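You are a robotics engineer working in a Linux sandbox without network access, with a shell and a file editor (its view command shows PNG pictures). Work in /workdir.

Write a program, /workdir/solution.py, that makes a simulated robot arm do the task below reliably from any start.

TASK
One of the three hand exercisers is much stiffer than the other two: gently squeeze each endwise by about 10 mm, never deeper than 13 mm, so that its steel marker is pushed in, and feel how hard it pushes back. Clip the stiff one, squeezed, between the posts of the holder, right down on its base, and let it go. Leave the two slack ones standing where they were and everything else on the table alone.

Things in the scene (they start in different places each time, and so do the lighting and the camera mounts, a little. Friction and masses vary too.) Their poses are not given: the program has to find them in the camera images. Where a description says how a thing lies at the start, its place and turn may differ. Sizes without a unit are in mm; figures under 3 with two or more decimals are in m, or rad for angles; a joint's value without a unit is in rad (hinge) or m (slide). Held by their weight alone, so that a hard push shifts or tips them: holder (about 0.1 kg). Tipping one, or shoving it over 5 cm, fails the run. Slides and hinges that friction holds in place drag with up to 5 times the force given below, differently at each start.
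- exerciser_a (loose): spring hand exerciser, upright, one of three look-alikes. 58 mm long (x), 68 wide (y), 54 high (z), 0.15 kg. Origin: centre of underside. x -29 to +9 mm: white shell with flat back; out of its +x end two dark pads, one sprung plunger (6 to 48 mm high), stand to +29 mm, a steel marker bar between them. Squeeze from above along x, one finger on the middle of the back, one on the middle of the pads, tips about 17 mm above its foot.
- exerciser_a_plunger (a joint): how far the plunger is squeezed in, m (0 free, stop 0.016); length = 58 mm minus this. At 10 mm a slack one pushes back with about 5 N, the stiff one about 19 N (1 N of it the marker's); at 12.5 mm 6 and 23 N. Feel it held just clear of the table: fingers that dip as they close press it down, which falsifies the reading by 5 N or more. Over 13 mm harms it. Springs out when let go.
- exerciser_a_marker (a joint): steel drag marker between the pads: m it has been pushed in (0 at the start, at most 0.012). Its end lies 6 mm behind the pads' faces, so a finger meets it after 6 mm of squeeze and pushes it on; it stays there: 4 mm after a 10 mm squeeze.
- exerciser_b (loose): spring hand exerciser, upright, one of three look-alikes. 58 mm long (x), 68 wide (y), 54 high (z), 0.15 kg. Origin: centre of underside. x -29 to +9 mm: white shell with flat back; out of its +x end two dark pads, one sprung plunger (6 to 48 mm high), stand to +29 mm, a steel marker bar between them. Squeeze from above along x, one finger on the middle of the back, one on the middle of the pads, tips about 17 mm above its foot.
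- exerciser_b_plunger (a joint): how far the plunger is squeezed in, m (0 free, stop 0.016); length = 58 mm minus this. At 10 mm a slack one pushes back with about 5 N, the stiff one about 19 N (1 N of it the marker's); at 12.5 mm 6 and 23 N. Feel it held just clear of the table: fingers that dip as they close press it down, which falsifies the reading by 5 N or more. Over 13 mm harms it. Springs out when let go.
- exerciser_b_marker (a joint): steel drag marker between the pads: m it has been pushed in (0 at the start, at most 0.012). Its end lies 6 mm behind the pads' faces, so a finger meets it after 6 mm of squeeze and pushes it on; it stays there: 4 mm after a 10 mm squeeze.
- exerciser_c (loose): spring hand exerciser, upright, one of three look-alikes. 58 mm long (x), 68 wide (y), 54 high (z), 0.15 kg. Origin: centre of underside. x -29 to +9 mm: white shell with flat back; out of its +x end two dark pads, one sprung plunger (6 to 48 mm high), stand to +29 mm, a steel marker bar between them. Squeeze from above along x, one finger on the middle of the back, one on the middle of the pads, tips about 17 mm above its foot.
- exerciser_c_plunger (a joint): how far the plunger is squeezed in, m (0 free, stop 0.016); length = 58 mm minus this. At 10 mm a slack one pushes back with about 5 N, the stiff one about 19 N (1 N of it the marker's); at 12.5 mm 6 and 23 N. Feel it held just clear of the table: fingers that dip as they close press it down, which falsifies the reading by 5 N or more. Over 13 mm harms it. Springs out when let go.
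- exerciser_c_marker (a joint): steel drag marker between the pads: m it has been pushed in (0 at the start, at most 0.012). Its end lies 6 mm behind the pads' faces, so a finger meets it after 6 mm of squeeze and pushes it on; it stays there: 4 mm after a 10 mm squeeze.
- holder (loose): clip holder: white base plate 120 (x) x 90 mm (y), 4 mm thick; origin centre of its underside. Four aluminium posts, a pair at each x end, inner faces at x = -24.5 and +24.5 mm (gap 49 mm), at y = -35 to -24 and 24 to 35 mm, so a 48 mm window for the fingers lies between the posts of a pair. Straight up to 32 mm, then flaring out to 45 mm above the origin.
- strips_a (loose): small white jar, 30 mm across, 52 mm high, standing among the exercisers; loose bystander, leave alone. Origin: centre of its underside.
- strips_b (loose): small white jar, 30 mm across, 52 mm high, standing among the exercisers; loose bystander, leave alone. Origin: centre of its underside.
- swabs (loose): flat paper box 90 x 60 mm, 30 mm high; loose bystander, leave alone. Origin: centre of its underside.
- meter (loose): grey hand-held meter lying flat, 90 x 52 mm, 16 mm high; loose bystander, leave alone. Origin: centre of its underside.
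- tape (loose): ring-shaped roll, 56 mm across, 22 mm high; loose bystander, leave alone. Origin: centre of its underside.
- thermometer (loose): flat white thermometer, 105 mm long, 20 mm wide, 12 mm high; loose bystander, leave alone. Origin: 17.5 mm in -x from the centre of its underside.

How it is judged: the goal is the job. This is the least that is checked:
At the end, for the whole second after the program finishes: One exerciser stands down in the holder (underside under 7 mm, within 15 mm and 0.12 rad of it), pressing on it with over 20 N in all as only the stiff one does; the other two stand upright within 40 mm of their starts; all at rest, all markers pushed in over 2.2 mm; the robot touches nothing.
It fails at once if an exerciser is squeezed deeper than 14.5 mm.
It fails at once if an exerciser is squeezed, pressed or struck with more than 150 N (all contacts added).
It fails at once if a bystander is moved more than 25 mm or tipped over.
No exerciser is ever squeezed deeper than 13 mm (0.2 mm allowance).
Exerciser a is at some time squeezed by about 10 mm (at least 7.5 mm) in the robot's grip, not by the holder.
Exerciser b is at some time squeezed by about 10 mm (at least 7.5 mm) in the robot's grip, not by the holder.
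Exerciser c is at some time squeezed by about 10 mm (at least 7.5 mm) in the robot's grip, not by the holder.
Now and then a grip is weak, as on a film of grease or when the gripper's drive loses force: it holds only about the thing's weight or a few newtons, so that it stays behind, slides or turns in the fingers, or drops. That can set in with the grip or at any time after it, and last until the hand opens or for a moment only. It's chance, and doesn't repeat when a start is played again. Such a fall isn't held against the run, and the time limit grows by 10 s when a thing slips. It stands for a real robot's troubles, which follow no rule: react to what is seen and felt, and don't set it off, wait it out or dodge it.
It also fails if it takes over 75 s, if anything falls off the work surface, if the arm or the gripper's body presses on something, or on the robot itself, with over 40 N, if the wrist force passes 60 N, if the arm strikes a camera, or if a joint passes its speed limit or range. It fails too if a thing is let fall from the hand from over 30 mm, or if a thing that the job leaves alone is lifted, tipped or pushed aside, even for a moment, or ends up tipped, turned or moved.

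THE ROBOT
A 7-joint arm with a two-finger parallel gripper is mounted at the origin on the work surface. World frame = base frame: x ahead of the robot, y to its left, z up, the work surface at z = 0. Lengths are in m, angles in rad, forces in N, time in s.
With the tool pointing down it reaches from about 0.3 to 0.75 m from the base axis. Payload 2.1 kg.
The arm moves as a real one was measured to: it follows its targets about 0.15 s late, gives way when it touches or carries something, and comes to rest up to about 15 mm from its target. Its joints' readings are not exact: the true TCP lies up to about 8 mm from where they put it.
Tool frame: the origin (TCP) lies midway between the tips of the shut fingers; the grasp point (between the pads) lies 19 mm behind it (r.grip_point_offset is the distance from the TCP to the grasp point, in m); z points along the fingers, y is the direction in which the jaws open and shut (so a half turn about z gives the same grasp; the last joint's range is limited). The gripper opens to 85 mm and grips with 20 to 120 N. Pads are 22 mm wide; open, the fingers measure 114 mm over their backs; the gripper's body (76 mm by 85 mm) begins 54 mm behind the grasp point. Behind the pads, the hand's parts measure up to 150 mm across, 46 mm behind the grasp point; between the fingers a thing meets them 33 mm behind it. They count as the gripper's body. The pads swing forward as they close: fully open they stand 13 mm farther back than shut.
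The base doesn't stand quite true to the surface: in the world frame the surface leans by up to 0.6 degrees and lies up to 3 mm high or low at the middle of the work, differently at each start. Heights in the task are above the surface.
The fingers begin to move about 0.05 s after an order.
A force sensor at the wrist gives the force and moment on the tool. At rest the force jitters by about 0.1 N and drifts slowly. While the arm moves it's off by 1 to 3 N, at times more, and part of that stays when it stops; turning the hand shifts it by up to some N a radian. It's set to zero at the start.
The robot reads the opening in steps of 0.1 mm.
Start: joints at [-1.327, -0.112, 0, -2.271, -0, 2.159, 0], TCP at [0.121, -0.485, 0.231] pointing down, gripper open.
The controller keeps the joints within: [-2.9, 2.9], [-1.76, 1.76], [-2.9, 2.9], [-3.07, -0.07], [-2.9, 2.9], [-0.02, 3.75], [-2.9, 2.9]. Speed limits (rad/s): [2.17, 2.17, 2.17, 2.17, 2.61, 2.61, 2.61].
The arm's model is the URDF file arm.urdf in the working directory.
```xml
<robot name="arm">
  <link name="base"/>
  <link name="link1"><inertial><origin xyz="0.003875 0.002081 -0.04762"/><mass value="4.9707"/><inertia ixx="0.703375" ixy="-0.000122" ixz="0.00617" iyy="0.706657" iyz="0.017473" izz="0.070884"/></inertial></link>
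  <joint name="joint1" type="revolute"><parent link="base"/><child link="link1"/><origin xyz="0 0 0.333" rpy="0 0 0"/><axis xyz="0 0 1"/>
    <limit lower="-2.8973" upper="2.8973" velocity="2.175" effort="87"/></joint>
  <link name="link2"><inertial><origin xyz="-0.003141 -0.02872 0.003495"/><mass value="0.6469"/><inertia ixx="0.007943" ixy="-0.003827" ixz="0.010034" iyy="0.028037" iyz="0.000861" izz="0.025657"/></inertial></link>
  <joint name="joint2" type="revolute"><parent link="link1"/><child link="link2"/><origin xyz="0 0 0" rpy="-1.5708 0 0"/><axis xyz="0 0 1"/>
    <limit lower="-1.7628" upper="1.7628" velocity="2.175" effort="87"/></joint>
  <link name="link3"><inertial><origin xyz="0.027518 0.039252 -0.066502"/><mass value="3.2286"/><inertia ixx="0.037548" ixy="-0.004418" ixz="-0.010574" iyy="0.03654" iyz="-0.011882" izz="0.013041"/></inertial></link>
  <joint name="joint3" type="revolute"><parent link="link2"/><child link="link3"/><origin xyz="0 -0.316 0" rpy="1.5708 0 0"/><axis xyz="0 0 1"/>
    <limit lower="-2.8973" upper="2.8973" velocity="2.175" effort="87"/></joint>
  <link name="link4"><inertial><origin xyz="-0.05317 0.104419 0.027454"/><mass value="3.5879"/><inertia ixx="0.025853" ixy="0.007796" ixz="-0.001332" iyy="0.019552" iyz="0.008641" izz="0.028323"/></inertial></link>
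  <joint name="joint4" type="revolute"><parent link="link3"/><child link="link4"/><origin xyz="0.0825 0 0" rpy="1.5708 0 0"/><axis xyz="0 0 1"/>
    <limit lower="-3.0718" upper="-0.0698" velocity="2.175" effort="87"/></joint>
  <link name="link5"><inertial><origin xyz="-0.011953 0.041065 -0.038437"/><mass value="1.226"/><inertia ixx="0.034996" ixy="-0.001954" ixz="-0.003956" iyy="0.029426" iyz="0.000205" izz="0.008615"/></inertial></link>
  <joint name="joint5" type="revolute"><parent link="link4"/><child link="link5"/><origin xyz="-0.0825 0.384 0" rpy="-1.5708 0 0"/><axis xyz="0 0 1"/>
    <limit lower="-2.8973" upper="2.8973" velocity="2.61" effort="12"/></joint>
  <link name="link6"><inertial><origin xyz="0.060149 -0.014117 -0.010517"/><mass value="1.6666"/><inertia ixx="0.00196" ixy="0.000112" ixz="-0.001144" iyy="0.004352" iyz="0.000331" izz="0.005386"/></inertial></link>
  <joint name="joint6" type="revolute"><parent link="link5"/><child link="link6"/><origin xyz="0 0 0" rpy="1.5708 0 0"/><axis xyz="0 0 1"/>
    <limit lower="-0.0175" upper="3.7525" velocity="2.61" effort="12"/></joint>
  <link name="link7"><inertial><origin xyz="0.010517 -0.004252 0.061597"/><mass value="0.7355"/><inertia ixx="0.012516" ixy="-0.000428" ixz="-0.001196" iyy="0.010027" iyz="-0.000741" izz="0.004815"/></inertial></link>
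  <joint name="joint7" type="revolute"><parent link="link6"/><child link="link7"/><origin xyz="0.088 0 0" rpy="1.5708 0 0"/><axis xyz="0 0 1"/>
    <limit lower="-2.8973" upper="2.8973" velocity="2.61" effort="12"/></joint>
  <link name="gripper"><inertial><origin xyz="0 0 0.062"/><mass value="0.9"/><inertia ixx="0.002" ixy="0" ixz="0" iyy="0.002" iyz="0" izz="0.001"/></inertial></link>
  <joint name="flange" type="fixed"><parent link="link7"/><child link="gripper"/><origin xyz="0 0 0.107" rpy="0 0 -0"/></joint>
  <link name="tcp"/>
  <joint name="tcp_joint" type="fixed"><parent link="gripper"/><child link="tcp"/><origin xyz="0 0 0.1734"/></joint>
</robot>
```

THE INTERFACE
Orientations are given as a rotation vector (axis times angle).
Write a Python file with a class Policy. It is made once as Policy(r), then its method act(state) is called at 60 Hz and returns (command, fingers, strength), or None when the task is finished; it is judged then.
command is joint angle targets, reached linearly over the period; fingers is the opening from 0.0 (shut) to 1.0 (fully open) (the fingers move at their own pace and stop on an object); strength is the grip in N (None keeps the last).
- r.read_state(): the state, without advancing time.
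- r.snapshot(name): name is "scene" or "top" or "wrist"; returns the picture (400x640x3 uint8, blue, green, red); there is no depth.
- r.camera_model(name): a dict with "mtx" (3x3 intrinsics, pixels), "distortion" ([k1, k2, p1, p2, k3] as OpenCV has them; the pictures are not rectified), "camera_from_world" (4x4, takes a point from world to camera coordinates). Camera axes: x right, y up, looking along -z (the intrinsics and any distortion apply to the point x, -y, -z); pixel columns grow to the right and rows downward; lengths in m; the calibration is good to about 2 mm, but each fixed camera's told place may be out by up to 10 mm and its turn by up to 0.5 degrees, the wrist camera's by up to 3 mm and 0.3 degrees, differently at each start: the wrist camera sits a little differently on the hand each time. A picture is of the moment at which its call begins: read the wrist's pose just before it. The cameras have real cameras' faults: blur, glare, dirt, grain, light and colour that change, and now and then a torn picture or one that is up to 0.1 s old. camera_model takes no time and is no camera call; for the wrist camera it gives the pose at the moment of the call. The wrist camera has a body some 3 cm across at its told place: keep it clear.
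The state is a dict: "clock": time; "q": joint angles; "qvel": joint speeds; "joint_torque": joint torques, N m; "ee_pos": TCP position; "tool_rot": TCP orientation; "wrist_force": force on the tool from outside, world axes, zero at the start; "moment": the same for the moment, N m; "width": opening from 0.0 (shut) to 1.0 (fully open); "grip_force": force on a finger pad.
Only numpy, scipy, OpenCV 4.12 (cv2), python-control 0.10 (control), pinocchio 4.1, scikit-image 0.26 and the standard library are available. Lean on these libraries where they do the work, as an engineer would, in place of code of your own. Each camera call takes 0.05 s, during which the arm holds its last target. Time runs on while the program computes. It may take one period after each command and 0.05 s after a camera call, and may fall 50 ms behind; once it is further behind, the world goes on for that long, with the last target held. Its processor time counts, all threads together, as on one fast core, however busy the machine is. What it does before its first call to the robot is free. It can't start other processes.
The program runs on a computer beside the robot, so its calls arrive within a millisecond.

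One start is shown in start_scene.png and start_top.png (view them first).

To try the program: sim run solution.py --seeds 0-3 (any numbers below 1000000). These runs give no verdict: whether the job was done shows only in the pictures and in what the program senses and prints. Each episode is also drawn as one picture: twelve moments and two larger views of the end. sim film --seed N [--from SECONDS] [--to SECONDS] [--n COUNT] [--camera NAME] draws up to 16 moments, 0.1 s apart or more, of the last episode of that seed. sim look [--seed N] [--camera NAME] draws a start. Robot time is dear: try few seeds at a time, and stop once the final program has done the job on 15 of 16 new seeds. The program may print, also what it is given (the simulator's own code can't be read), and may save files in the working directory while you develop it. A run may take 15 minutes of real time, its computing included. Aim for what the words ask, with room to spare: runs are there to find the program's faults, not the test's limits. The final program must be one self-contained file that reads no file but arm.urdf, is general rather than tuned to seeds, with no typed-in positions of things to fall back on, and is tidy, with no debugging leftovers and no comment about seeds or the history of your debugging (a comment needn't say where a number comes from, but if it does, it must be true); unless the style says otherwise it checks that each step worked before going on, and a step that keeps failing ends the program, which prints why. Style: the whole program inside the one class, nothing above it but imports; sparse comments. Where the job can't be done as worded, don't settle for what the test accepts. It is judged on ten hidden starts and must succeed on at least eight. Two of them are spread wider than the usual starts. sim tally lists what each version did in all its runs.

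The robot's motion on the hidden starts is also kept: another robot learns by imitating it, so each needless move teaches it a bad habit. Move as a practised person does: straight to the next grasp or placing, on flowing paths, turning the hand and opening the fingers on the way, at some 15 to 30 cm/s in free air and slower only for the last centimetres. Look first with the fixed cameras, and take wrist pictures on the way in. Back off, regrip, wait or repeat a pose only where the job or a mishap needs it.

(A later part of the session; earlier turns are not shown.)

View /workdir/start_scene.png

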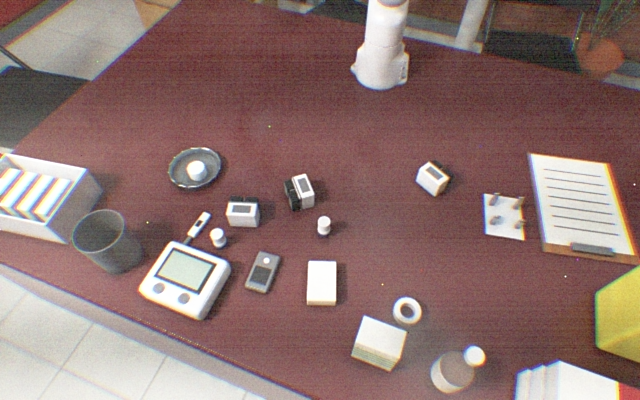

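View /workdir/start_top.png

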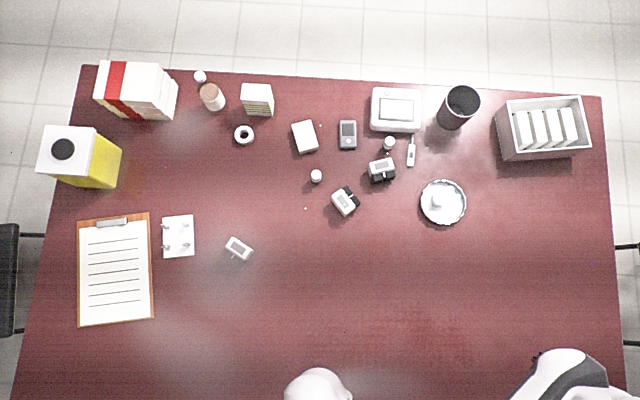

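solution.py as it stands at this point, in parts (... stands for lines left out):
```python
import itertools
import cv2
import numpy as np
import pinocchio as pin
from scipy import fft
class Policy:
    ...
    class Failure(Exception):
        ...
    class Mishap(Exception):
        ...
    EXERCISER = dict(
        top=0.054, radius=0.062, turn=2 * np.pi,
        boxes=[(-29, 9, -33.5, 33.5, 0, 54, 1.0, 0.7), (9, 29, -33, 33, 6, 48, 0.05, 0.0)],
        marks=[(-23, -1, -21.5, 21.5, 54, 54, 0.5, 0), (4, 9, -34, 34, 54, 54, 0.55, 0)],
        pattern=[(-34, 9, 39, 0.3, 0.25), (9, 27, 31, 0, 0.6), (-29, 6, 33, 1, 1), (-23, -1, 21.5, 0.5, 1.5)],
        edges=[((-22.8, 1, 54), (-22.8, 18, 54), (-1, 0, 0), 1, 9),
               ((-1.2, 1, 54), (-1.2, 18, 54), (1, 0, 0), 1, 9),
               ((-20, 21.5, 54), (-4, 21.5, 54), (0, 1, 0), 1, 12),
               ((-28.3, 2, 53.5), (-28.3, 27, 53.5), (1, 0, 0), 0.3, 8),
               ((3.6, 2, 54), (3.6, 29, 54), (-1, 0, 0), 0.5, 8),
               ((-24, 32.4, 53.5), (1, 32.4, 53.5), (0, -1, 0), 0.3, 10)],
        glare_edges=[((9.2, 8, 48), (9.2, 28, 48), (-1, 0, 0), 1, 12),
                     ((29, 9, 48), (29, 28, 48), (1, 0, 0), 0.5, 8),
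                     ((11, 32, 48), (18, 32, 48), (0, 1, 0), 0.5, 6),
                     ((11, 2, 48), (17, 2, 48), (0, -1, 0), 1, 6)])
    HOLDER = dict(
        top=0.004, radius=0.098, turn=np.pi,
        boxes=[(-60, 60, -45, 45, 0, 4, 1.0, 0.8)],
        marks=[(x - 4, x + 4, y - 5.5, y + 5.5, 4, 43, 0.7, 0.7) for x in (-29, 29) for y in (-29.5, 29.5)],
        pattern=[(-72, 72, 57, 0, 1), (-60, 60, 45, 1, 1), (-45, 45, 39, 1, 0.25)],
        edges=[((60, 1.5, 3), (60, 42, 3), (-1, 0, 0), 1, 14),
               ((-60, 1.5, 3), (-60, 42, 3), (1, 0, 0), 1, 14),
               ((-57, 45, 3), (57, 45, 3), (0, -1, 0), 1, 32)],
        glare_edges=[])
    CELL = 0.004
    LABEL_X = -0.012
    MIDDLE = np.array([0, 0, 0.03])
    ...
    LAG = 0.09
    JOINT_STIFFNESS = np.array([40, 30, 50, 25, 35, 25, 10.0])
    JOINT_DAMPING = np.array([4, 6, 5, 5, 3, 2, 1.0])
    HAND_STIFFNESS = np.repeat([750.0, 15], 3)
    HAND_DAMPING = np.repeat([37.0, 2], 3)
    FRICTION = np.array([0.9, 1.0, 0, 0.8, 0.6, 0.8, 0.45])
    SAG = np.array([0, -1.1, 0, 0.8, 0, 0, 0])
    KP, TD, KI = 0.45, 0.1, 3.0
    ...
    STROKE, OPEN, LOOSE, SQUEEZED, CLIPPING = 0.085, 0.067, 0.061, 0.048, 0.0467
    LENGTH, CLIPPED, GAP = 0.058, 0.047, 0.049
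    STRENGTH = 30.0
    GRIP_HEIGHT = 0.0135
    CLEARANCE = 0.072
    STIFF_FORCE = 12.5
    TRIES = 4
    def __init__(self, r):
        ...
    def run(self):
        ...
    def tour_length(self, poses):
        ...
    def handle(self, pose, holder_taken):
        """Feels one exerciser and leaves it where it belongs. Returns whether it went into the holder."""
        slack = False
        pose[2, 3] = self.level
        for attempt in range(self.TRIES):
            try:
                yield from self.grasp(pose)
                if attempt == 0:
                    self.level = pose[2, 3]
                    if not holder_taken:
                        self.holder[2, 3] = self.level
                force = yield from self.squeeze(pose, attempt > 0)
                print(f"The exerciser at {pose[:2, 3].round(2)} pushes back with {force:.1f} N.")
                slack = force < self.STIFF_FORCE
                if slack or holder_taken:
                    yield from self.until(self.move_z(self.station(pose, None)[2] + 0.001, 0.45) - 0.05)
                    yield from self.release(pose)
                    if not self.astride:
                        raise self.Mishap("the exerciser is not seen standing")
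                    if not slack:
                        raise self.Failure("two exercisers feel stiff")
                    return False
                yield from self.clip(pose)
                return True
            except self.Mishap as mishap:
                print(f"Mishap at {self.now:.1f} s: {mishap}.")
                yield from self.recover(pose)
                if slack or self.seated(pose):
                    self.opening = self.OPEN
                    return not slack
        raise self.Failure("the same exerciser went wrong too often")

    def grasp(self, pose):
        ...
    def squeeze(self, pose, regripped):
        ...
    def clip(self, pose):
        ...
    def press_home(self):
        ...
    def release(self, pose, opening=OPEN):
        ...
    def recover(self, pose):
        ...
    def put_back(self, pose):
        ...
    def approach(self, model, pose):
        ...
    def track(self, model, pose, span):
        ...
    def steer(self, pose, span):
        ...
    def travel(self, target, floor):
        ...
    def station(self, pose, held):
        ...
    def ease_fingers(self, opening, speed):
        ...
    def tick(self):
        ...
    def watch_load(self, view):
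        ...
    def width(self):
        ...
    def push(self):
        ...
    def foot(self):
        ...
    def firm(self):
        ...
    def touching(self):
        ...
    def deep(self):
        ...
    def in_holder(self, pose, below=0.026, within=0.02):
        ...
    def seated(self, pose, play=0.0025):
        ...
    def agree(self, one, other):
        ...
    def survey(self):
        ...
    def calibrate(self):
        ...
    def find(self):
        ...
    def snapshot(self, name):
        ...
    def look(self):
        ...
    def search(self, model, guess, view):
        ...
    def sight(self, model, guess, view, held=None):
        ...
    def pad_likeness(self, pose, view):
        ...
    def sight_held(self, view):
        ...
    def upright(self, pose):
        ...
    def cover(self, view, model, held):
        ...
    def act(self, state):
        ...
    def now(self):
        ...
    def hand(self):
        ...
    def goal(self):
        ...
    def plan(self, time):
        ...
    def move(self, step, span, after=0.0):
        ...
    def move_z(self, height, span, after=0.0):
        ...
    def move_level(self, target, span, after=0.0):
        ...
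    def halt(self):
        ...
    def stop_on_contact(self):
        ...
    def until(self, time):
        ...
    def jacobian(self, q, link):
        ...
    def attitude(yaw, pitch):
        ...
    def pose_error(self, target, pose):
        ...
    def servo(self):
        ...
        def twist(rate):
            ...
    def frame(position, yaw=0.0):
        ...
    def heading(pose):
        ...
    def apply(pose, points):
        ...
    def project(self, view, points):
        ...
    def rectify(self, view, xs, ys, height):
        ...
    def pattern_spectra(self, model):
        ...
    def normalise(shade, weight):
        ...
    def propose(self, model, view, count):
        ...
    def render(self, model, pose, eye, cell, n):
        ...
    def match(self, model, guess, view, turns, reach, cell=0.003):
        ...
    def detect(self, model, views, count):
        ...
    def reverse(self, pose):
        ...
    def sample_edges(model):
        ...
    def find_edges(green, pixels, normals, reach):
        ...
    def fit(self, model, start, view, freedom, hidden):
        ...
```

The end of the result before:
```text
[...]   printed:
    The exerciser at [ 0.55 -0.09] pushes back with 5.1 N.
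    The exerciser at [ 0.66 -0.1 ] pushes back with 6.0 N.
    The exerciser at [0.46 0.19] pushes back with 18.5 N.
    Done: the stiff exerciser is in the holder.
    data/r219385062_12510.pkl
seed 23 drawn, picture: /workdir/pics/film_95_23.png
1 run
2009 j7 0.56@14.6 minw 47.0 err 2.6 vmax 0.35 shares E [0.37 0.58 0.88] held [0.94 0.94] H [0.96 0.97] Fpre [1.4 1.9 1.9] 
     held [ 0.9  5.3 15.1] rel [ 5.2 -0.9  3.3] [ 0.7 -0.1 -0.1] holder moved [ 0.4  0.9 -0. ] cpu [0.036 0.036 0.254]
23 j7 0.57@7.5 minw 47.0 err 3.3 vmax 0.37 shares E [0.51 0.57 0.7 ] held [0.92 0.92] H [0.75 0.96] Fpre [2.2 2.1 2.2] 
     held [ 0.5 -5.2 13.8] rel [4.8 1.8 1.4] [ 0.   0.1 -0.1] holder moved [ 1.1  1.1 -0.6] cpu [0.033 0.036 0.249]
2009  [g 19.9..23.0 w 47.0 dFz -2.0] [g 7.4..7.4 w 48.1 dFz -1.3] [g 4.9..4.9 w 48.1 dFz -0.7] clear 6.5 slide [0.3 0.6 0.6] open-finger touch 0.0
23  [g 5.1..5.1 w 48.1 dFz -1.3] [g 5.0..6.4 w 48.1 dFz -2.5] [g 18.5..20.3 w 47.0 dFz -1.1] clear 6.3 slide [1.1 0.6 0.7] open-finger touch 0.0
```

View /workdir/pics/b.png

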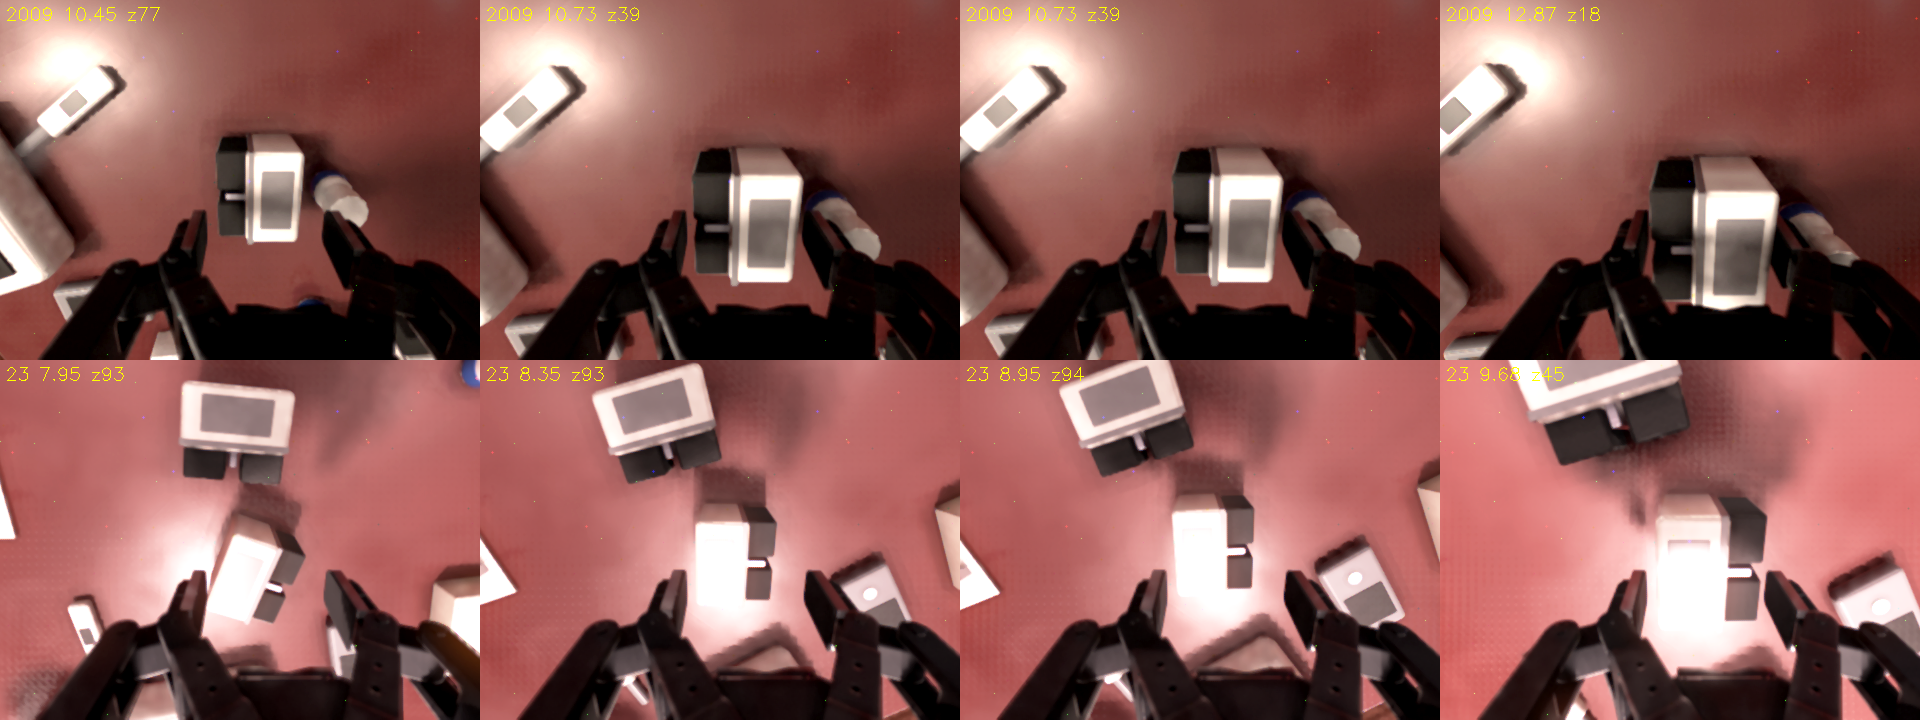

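```bash
cd /workdir; md5sum solution.py; sim run solution.py --seeds 3000-3015 > dev/final.log; grep -v drawn dev/final.log | sed 's/(forces.*limit)//; s/The exerciser at//; s/pushes back with//' | grep -v printed; python3 - <<'E'
import re,cv2,numpy as np
fs=re.findall(r'picture: (\S+)',open('/workdir/dev/final.log').read())
for k in range(2):
    ims=[]
    for f in fs[8*k:8*k+8]:
        im=cv2.imread(f);a=cv2.resize(im[:225,:300],(480,360),interpolation=cv2.INTER_CUBIC);b=cv2.resize(im[450:675,900:],(480,360),interpolation=cv2.INTER_CUBIC);cv2.putText(a,f[-8:-4],(380,25),0,.8,(0,255,255),2);ims.append(np.hstack([a,b]))
    cv2.imwrite(f'/workdir/pics/m{k}.png',np.vstack([np.hstack(ims[i:i+2]) for i in range(0,8,2)]))
E
```

View /workdir/pics/m0.png

View /workdir/pics/m1.png

```text
55a38df7fc2a2ab4b3827b82d14e70bb  solution.py
seed 3000: ran (22.04 s, 0.11 s of it while the program computed)
  peaks : {'wrist_N': 4.23, 'joint_speed': 0.6}
     [ 0.47 -0.17]  7.5 N.
     [0.62 0.05]  6.6 N.
     [0.69 0.19]  18.2 N.
    Done: the stiff exerciser is in the holder.
seed 3001: ran (22.27 s, 0.12 s of it while the program computed)
  peaks : {'wrist_N': 4.13, 'joint_speed': 0.58}
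     [ 0.61 -0.18]  18.9 N.
     [0.59 0.17]  6.3 N.
     [0.61 0.01]  6.6 N.
    Done: the stiff exerciser is in the holder.
seed 3002: ran (20.05 s, 0.1 s of it while the program computed)
  peaks : {'wrist_N': 5.82, 'joint_speed': 0.38}
     [ 0.47 -0.26]  18.0 N.
     [0.46 0.03]  6.3 N.
     [0.59 0.05]  5.8 N.
    Done: the stiff exerciser is in the holder.
seed 3003: ran (20.43 s, 0.12 s of it while the program computed)
  peaks : {'wrist_N': 3.66, 'joint_speed': 0.58}
     [ 0.65 -0.12]  6.6 N.
     [0.58 0.05]  7.6 N.
     [0.51 0.22]  18.5 N.
    Done: the stiff exerciser is in the holder.
seed 3004: ran (21.76 s, 0.11 s of it while the program computed)
  peaks : {'wrist_N': 4.51, 'joint_speed': 0.56}
     [ 0.47 -0.17]  18.9 N.
     [0.6  0.22]  6.3 N.
     [0.5  0.09]  6.3 N.
    Done: the stiff exerciser is in the holder.
seed 3005: ran (21.01 s, 0.11 s of it while the program computed)
  peaks : {'wrist_N': 5.11, 'joint_speed': 0.36}
     [ 0.61 -0.12]  7.3 N.
     [0.63 0.03]  19.0 N.
     [0.55 0.26]  5.1 N.
    Done: the stiff exerciser is in the holder.
seed 3006: ran (22.72 s, 0.12 s of it while the program computed)
  peaks : {'wrist_N': 4.29, 'joint_speed': 0.59}
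     [ 0.41 -0.28]  18.8 N.
     [0.66 0.1 ]  7.5 N.
     [ 0.65 -0.05]  7.1 N.
    Done: the stiff exerciser is in the holder.
seed 3007: ran (20.29 s, 0.21 s of it while the program computed)
  peaks : {'wrist_N': 6.25, 'joint_speed': 0.61}
     [ 0.54 -0.24]  6.2 N.
     [ 0.51 -0.04]  18.8 N.
     [0.57 0.26]  5.7 N.
    Done: the stiff exerciser is in the holder.
seed 3008: ran (20.69 s, 0.11 s of it while the program computed)
  peaks : {'wrist_N': 5.23, 'joint_speed': 0.57}
     [ 0.56 -0.15]  5.2 N.
     [ 0.61 -0.02]  18.0 N.
     [0.54 0.23]  8.0 N.
    Done: the stiff exerciser is in the holder.
seed 3009: ran (20.73 s, 0.1 s of it while the program computed)
  peaks : {'wrist_N': 3.62, 'joint_speed': 0.55}
     [ 0.59 -0.09]  4.9 N.
     [0.64 0.1 ]  7.6 N.
     [0.44 0.04]  19.0 N.
    Done: the stiff exerciser is in the holder.
seed 3010: ran (21.57 s, 0.11 s of it while the program computed)
  peaks : {'wrist_N': 6.05, 'joint_speed': 0.55}
     [ 0.66 -0.15]  6.4 N.
     [ 0.5  -0.04]  6.7 N.
     [0.47 0.09]  19.9 N.
    Done: the stiff exerciser is in the holder.
seed 3011: ran (21.12 s, 0.1 s of it while the program computed)
  peaks : {'wrist_N': 3.28, 'joint_speed': 0.56}
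     [ 0.43 -0.1 ]  7.7 N.
     [ 0.7  -0.06]  18.1 N.
     [0.63 0.26]  5.0 N.
    Done: the stiff exerciser is in the holder.
seed 3012: ran (20.62 s, 0.1 s of it while the program computed)
  peaks : {'wrist_N': 4.49, 'joint_speed': 0.37}
     [ 0.6  -0.21]  7.7 N.
     [0.52 0.01]  20.0 N.
     [0.51 0.24]  5.1 N.
    Done: the stiff exerciser is in the holder.
seed 3013: ran (21.11 s, 0.11 s of it while the program computed)
  peaks : {'wrist_N': 4.53, 'joint_speed': 0.42}
     [ 0.6  -0.28]  19.2 N.
     [0.47 0.13]  5.5 N.
     [0.58 0.07]  7.1 N.
    Done: the stiff exerciser is in the holder.
seed 3014: ran (21.01 s, 0.11 s of it while the program computed)
  peaks : {'wrist_N': 5.28, 'joint_speed': 0.48}
     [ 0.48 -0.19]  6.9 N.
     [ 0.62 -0.01]  18.0 N.
     [0.53 0.11]  6.6 N.
    Done: the stiff exerciser is in the holder.
seed 3015: ran (20.93 s, 0.12 s of it while the program computed)
  peaks : {'wrist_N': 4.47, 'joint_speed': 0.32}
     [ 0.56 -0.27]  7.7 N.
     [0.62 0.01]  5.0 N.
     [0.53 0.08]  19.5 N.
    Done: the stiff exerciser is in the holder.
16 run
```

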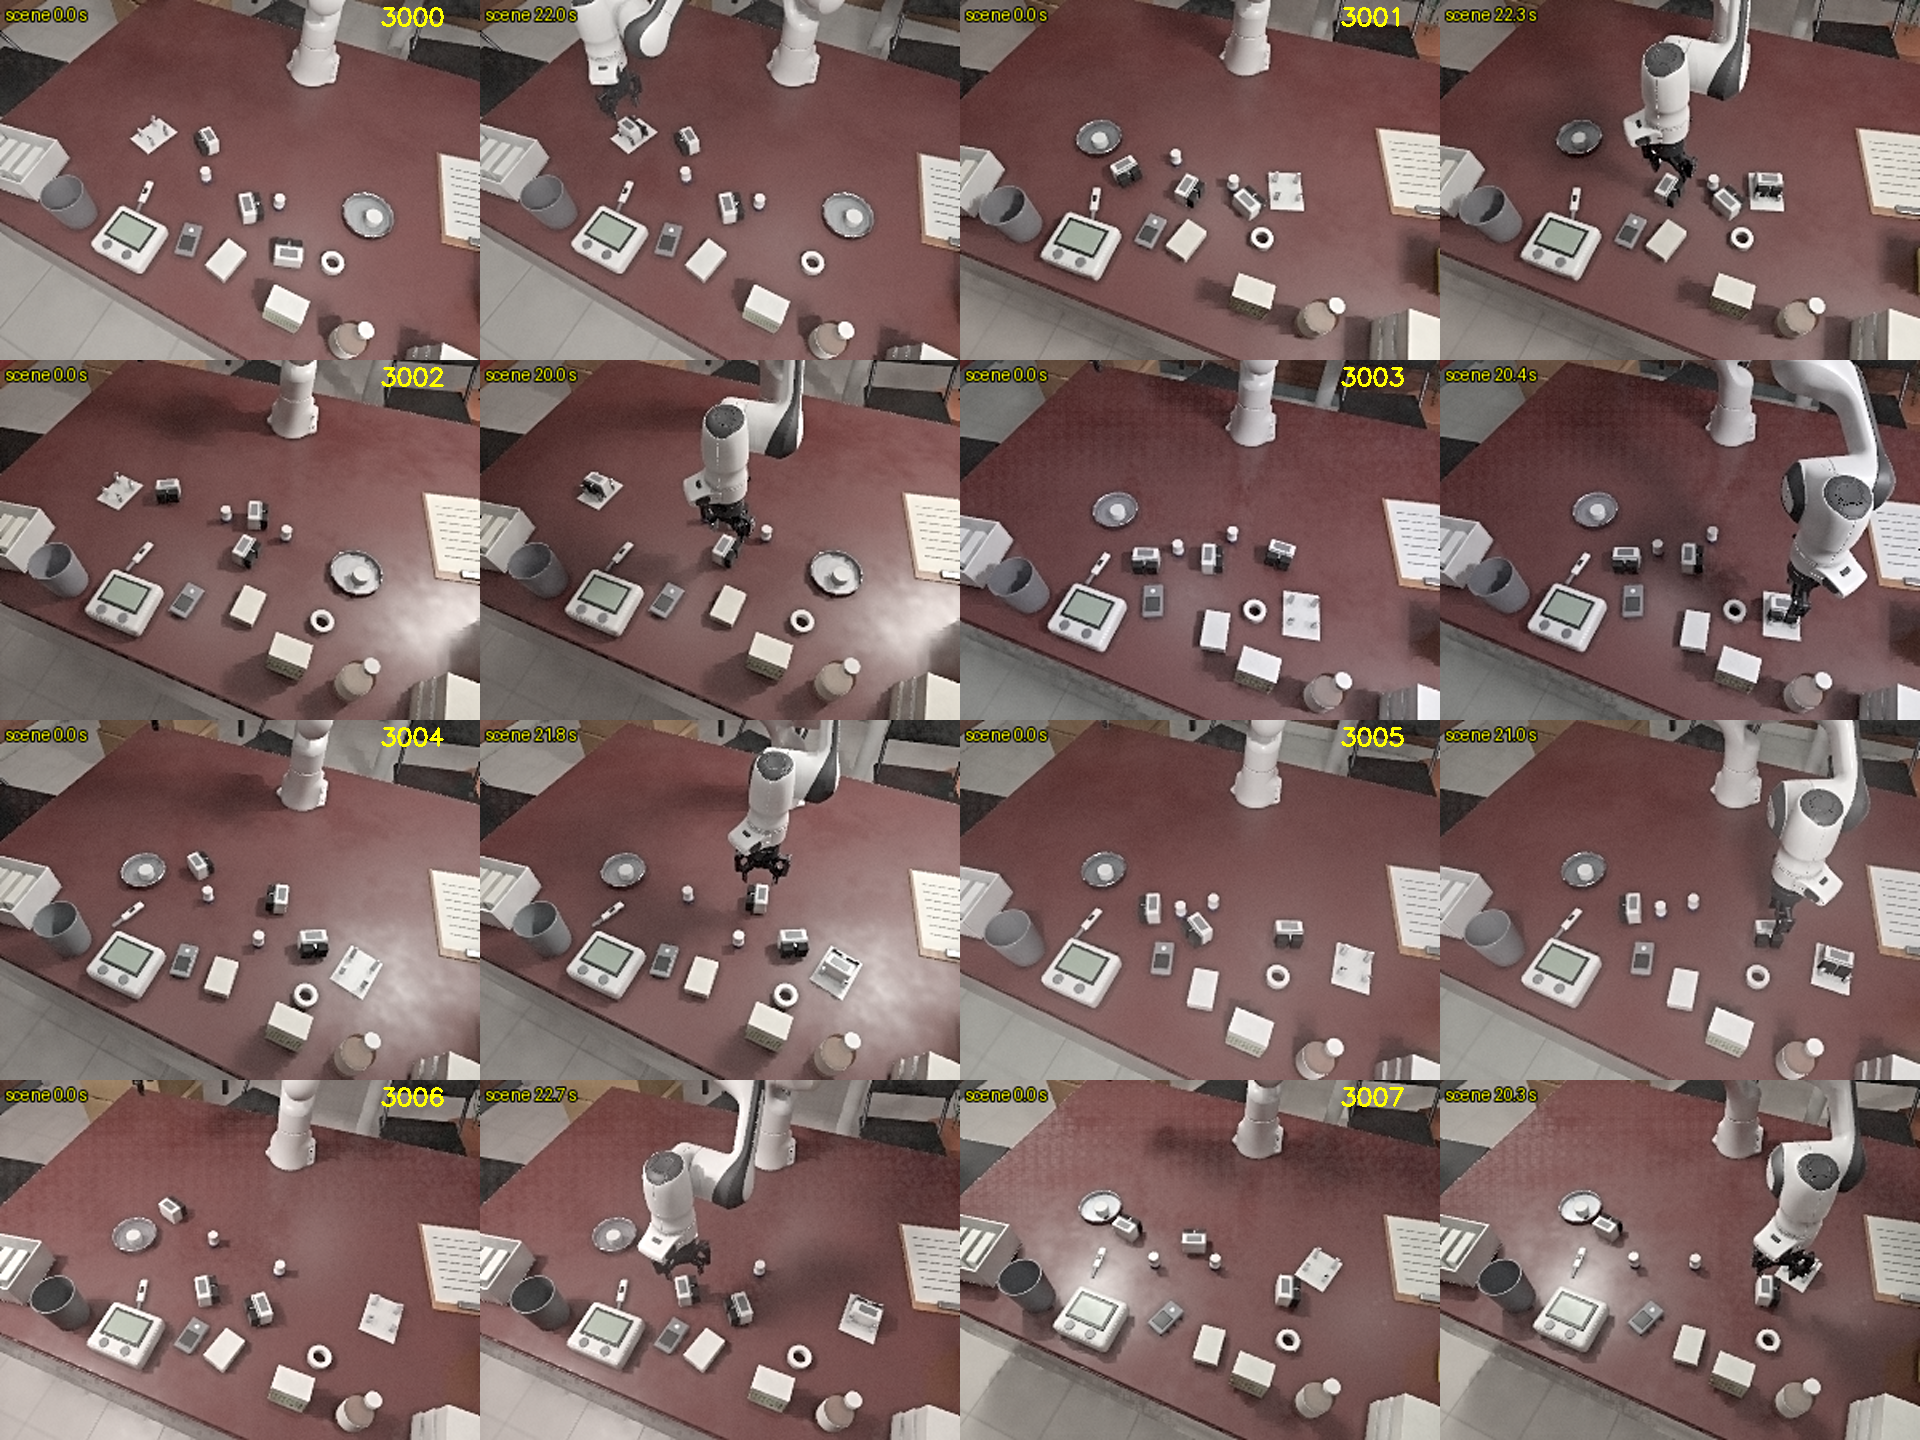

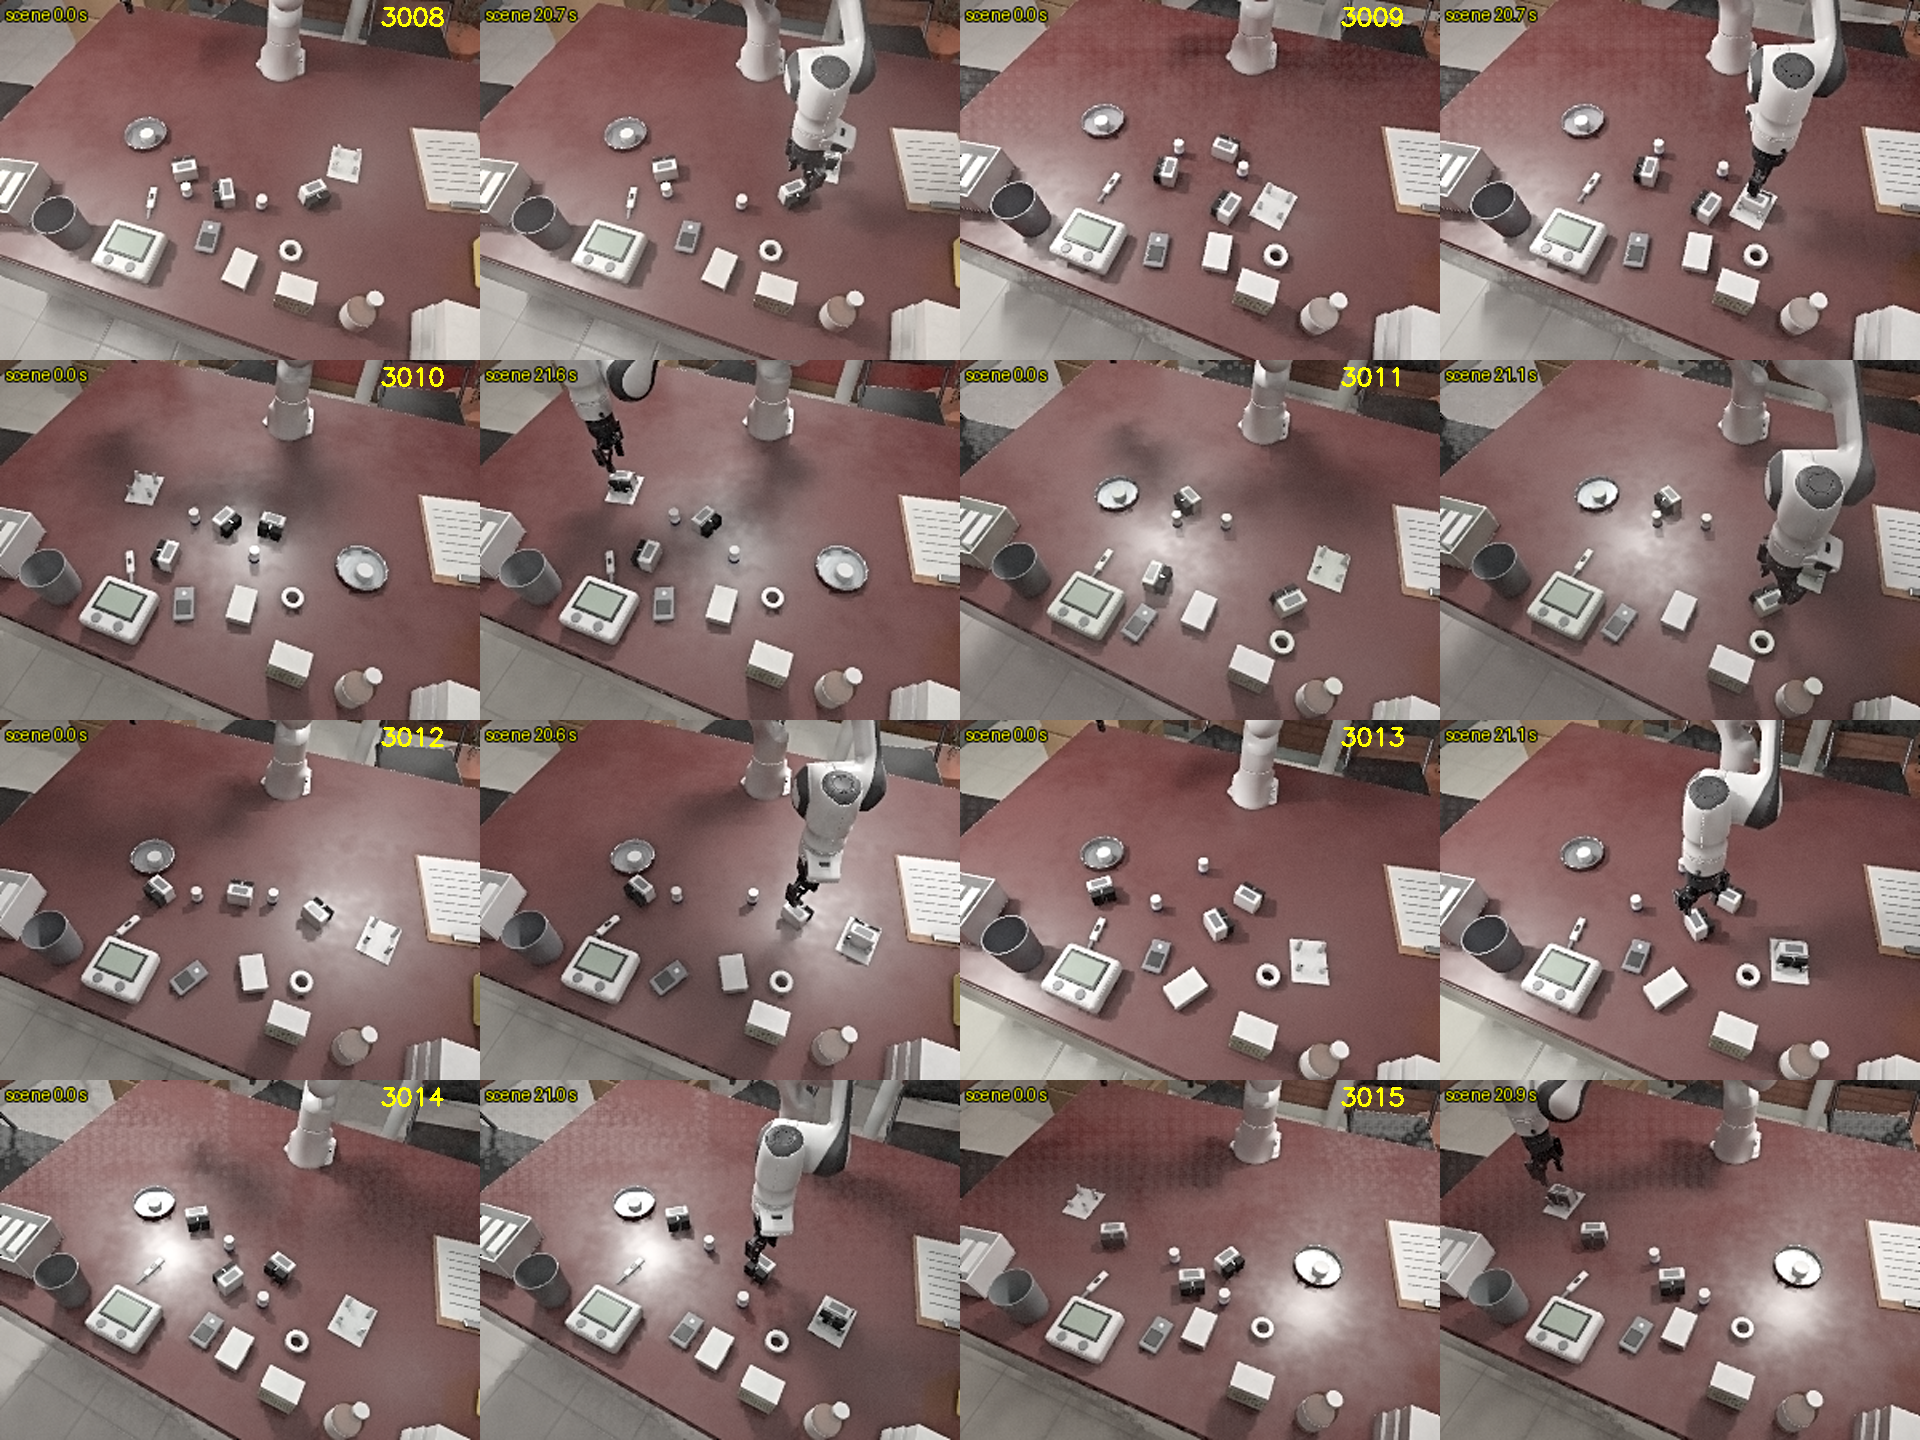

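```bash
cd /workdir; md5sum solution.py; wc -l solution.py; head -12 solution.py; grep -n -i -E "dbg|seed|pickle|open\(" solution.py; grep -n "#" solution.py; sim tally solution.py | tail -12
```

```text
55a38df7fc2a2ab4b3827b82d14e70bb  solution.py
842 solution.py
import itertools

import cv2
import numpy as np
import pinocchio as pin
from scipy import fft


class Policy:
    """Squeezes three hand exercisers and clips the stiff one into the holder."""

    class Failure(Exception):
18:    # Models: top and radius in m, the rest in mm.
19:    #   boxes, marks: x0, x1, y0, y1, z0, z1, shade on top, shade of the sides
20:    #   pattern (seen from above): x0, x1, half width, shade, weight
21:    #   edges, glare_edges (mirrored in y): start, end, way to the bright side, weight, number of points
50:    # Approximate model of the arm's servo, and the feedback gains used around it.
60:    # Finger openings, then the exerciser's length when free, as carried, and between the posts.
61:    # OPEN is kept narrow because a jar may stand close behind an exerciser.
87:        self.held = None  # the gripped exerciser's pose in the hand's frame
88:        self.carrying = False  # the grip is being watched
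89:        self.astride = False  # the opened fingers stand on either side of an exerciser seen there
94:    # ---------------------------------------------------------------- the job
362:    # ---------------------------------------------------------------- checks
413:    # ---------------------------------------------------------------- looking
478:        # The arm holds its target during the camera call, so that target is set half a call ahead.
498:        # In the holder the pads hardly show, but only one way round is it centred between the posts.
544:    # ---------------------------------------------------------------- motion
648:    # ---------------------------------------------------------------- vision
820:        # The seventh unknown is how many pixels overexposed areas bleed into their surroundings.
version 18, dev/dbg.py: 1 runs, on seeds 17; peak wrist force 19 N, highest fall 9 mm, largest shift of a thing to be left alone 0 mm
version 19, dev/dbg.py: 1 runs, on seeds 4; peak wrist force 2 N, highest fall 42 mm, largest shift of a thing to be left alone 0 mm
version 20, dev/dbg.py: 3 runs, on seeds 20-22; peak wrist force 3 N, highest fall 43 mm, largest shift of a thing to be left alone 5 mm
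version 21, dev/dbg.py: 1 runs, on seeds 4; peak wrist force 5 N, highest fall 3 mm, largest shift of a thing to be left alone 0 mm
version 22, dev/dbg.py: 1 runs, on seeds 23; peak wrist force 4 N, highest fall 0 mm, largest shift of a thing to be left alone 0 mm
version 23, dev/dbg.py: 1 runs, on seeds 20; peak wrist force 5 N, highest fall 1 mm, largest shift of a thing to be left alone 0 mm
version 24, solution.py: 8 runs, on seeds 1000-1007; peak wrist force 21 N, highest fall 0 mm, largest shift of a thing to be left alone 0 mm
version 25, dev/dbg.py: 1 runs, on seeds 1005; peak wrist force 21 N, highest fall 0 mm, largest shift of a thing to be left alone 0 mm
version 26, dev/dbg.py: 2 runs, on seeds 1005,2009; peak wrist force 15 N, highest fall 0 mm, largest shift of a thing to be left alone 2 mm
version 27, solution.py: 16 runs, on seeds 2000-2015; peak wrist force 15 N, highest fall 1 mm, largest shift of a thing to be left alone 2 mm
version 28, dev/dbg.py: 2 runs, on seeds 23,2009; peak wrist force 7 N, highest fall 0 mm, largest shift of a thing to be left alone 0 mm
version 29, solution.py as it stands: 16 runs, on seeds 3000-3015; peak wrist force 6 N, highest fall 0 mm, largest shift of a thing to be left alone 0 mm
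```

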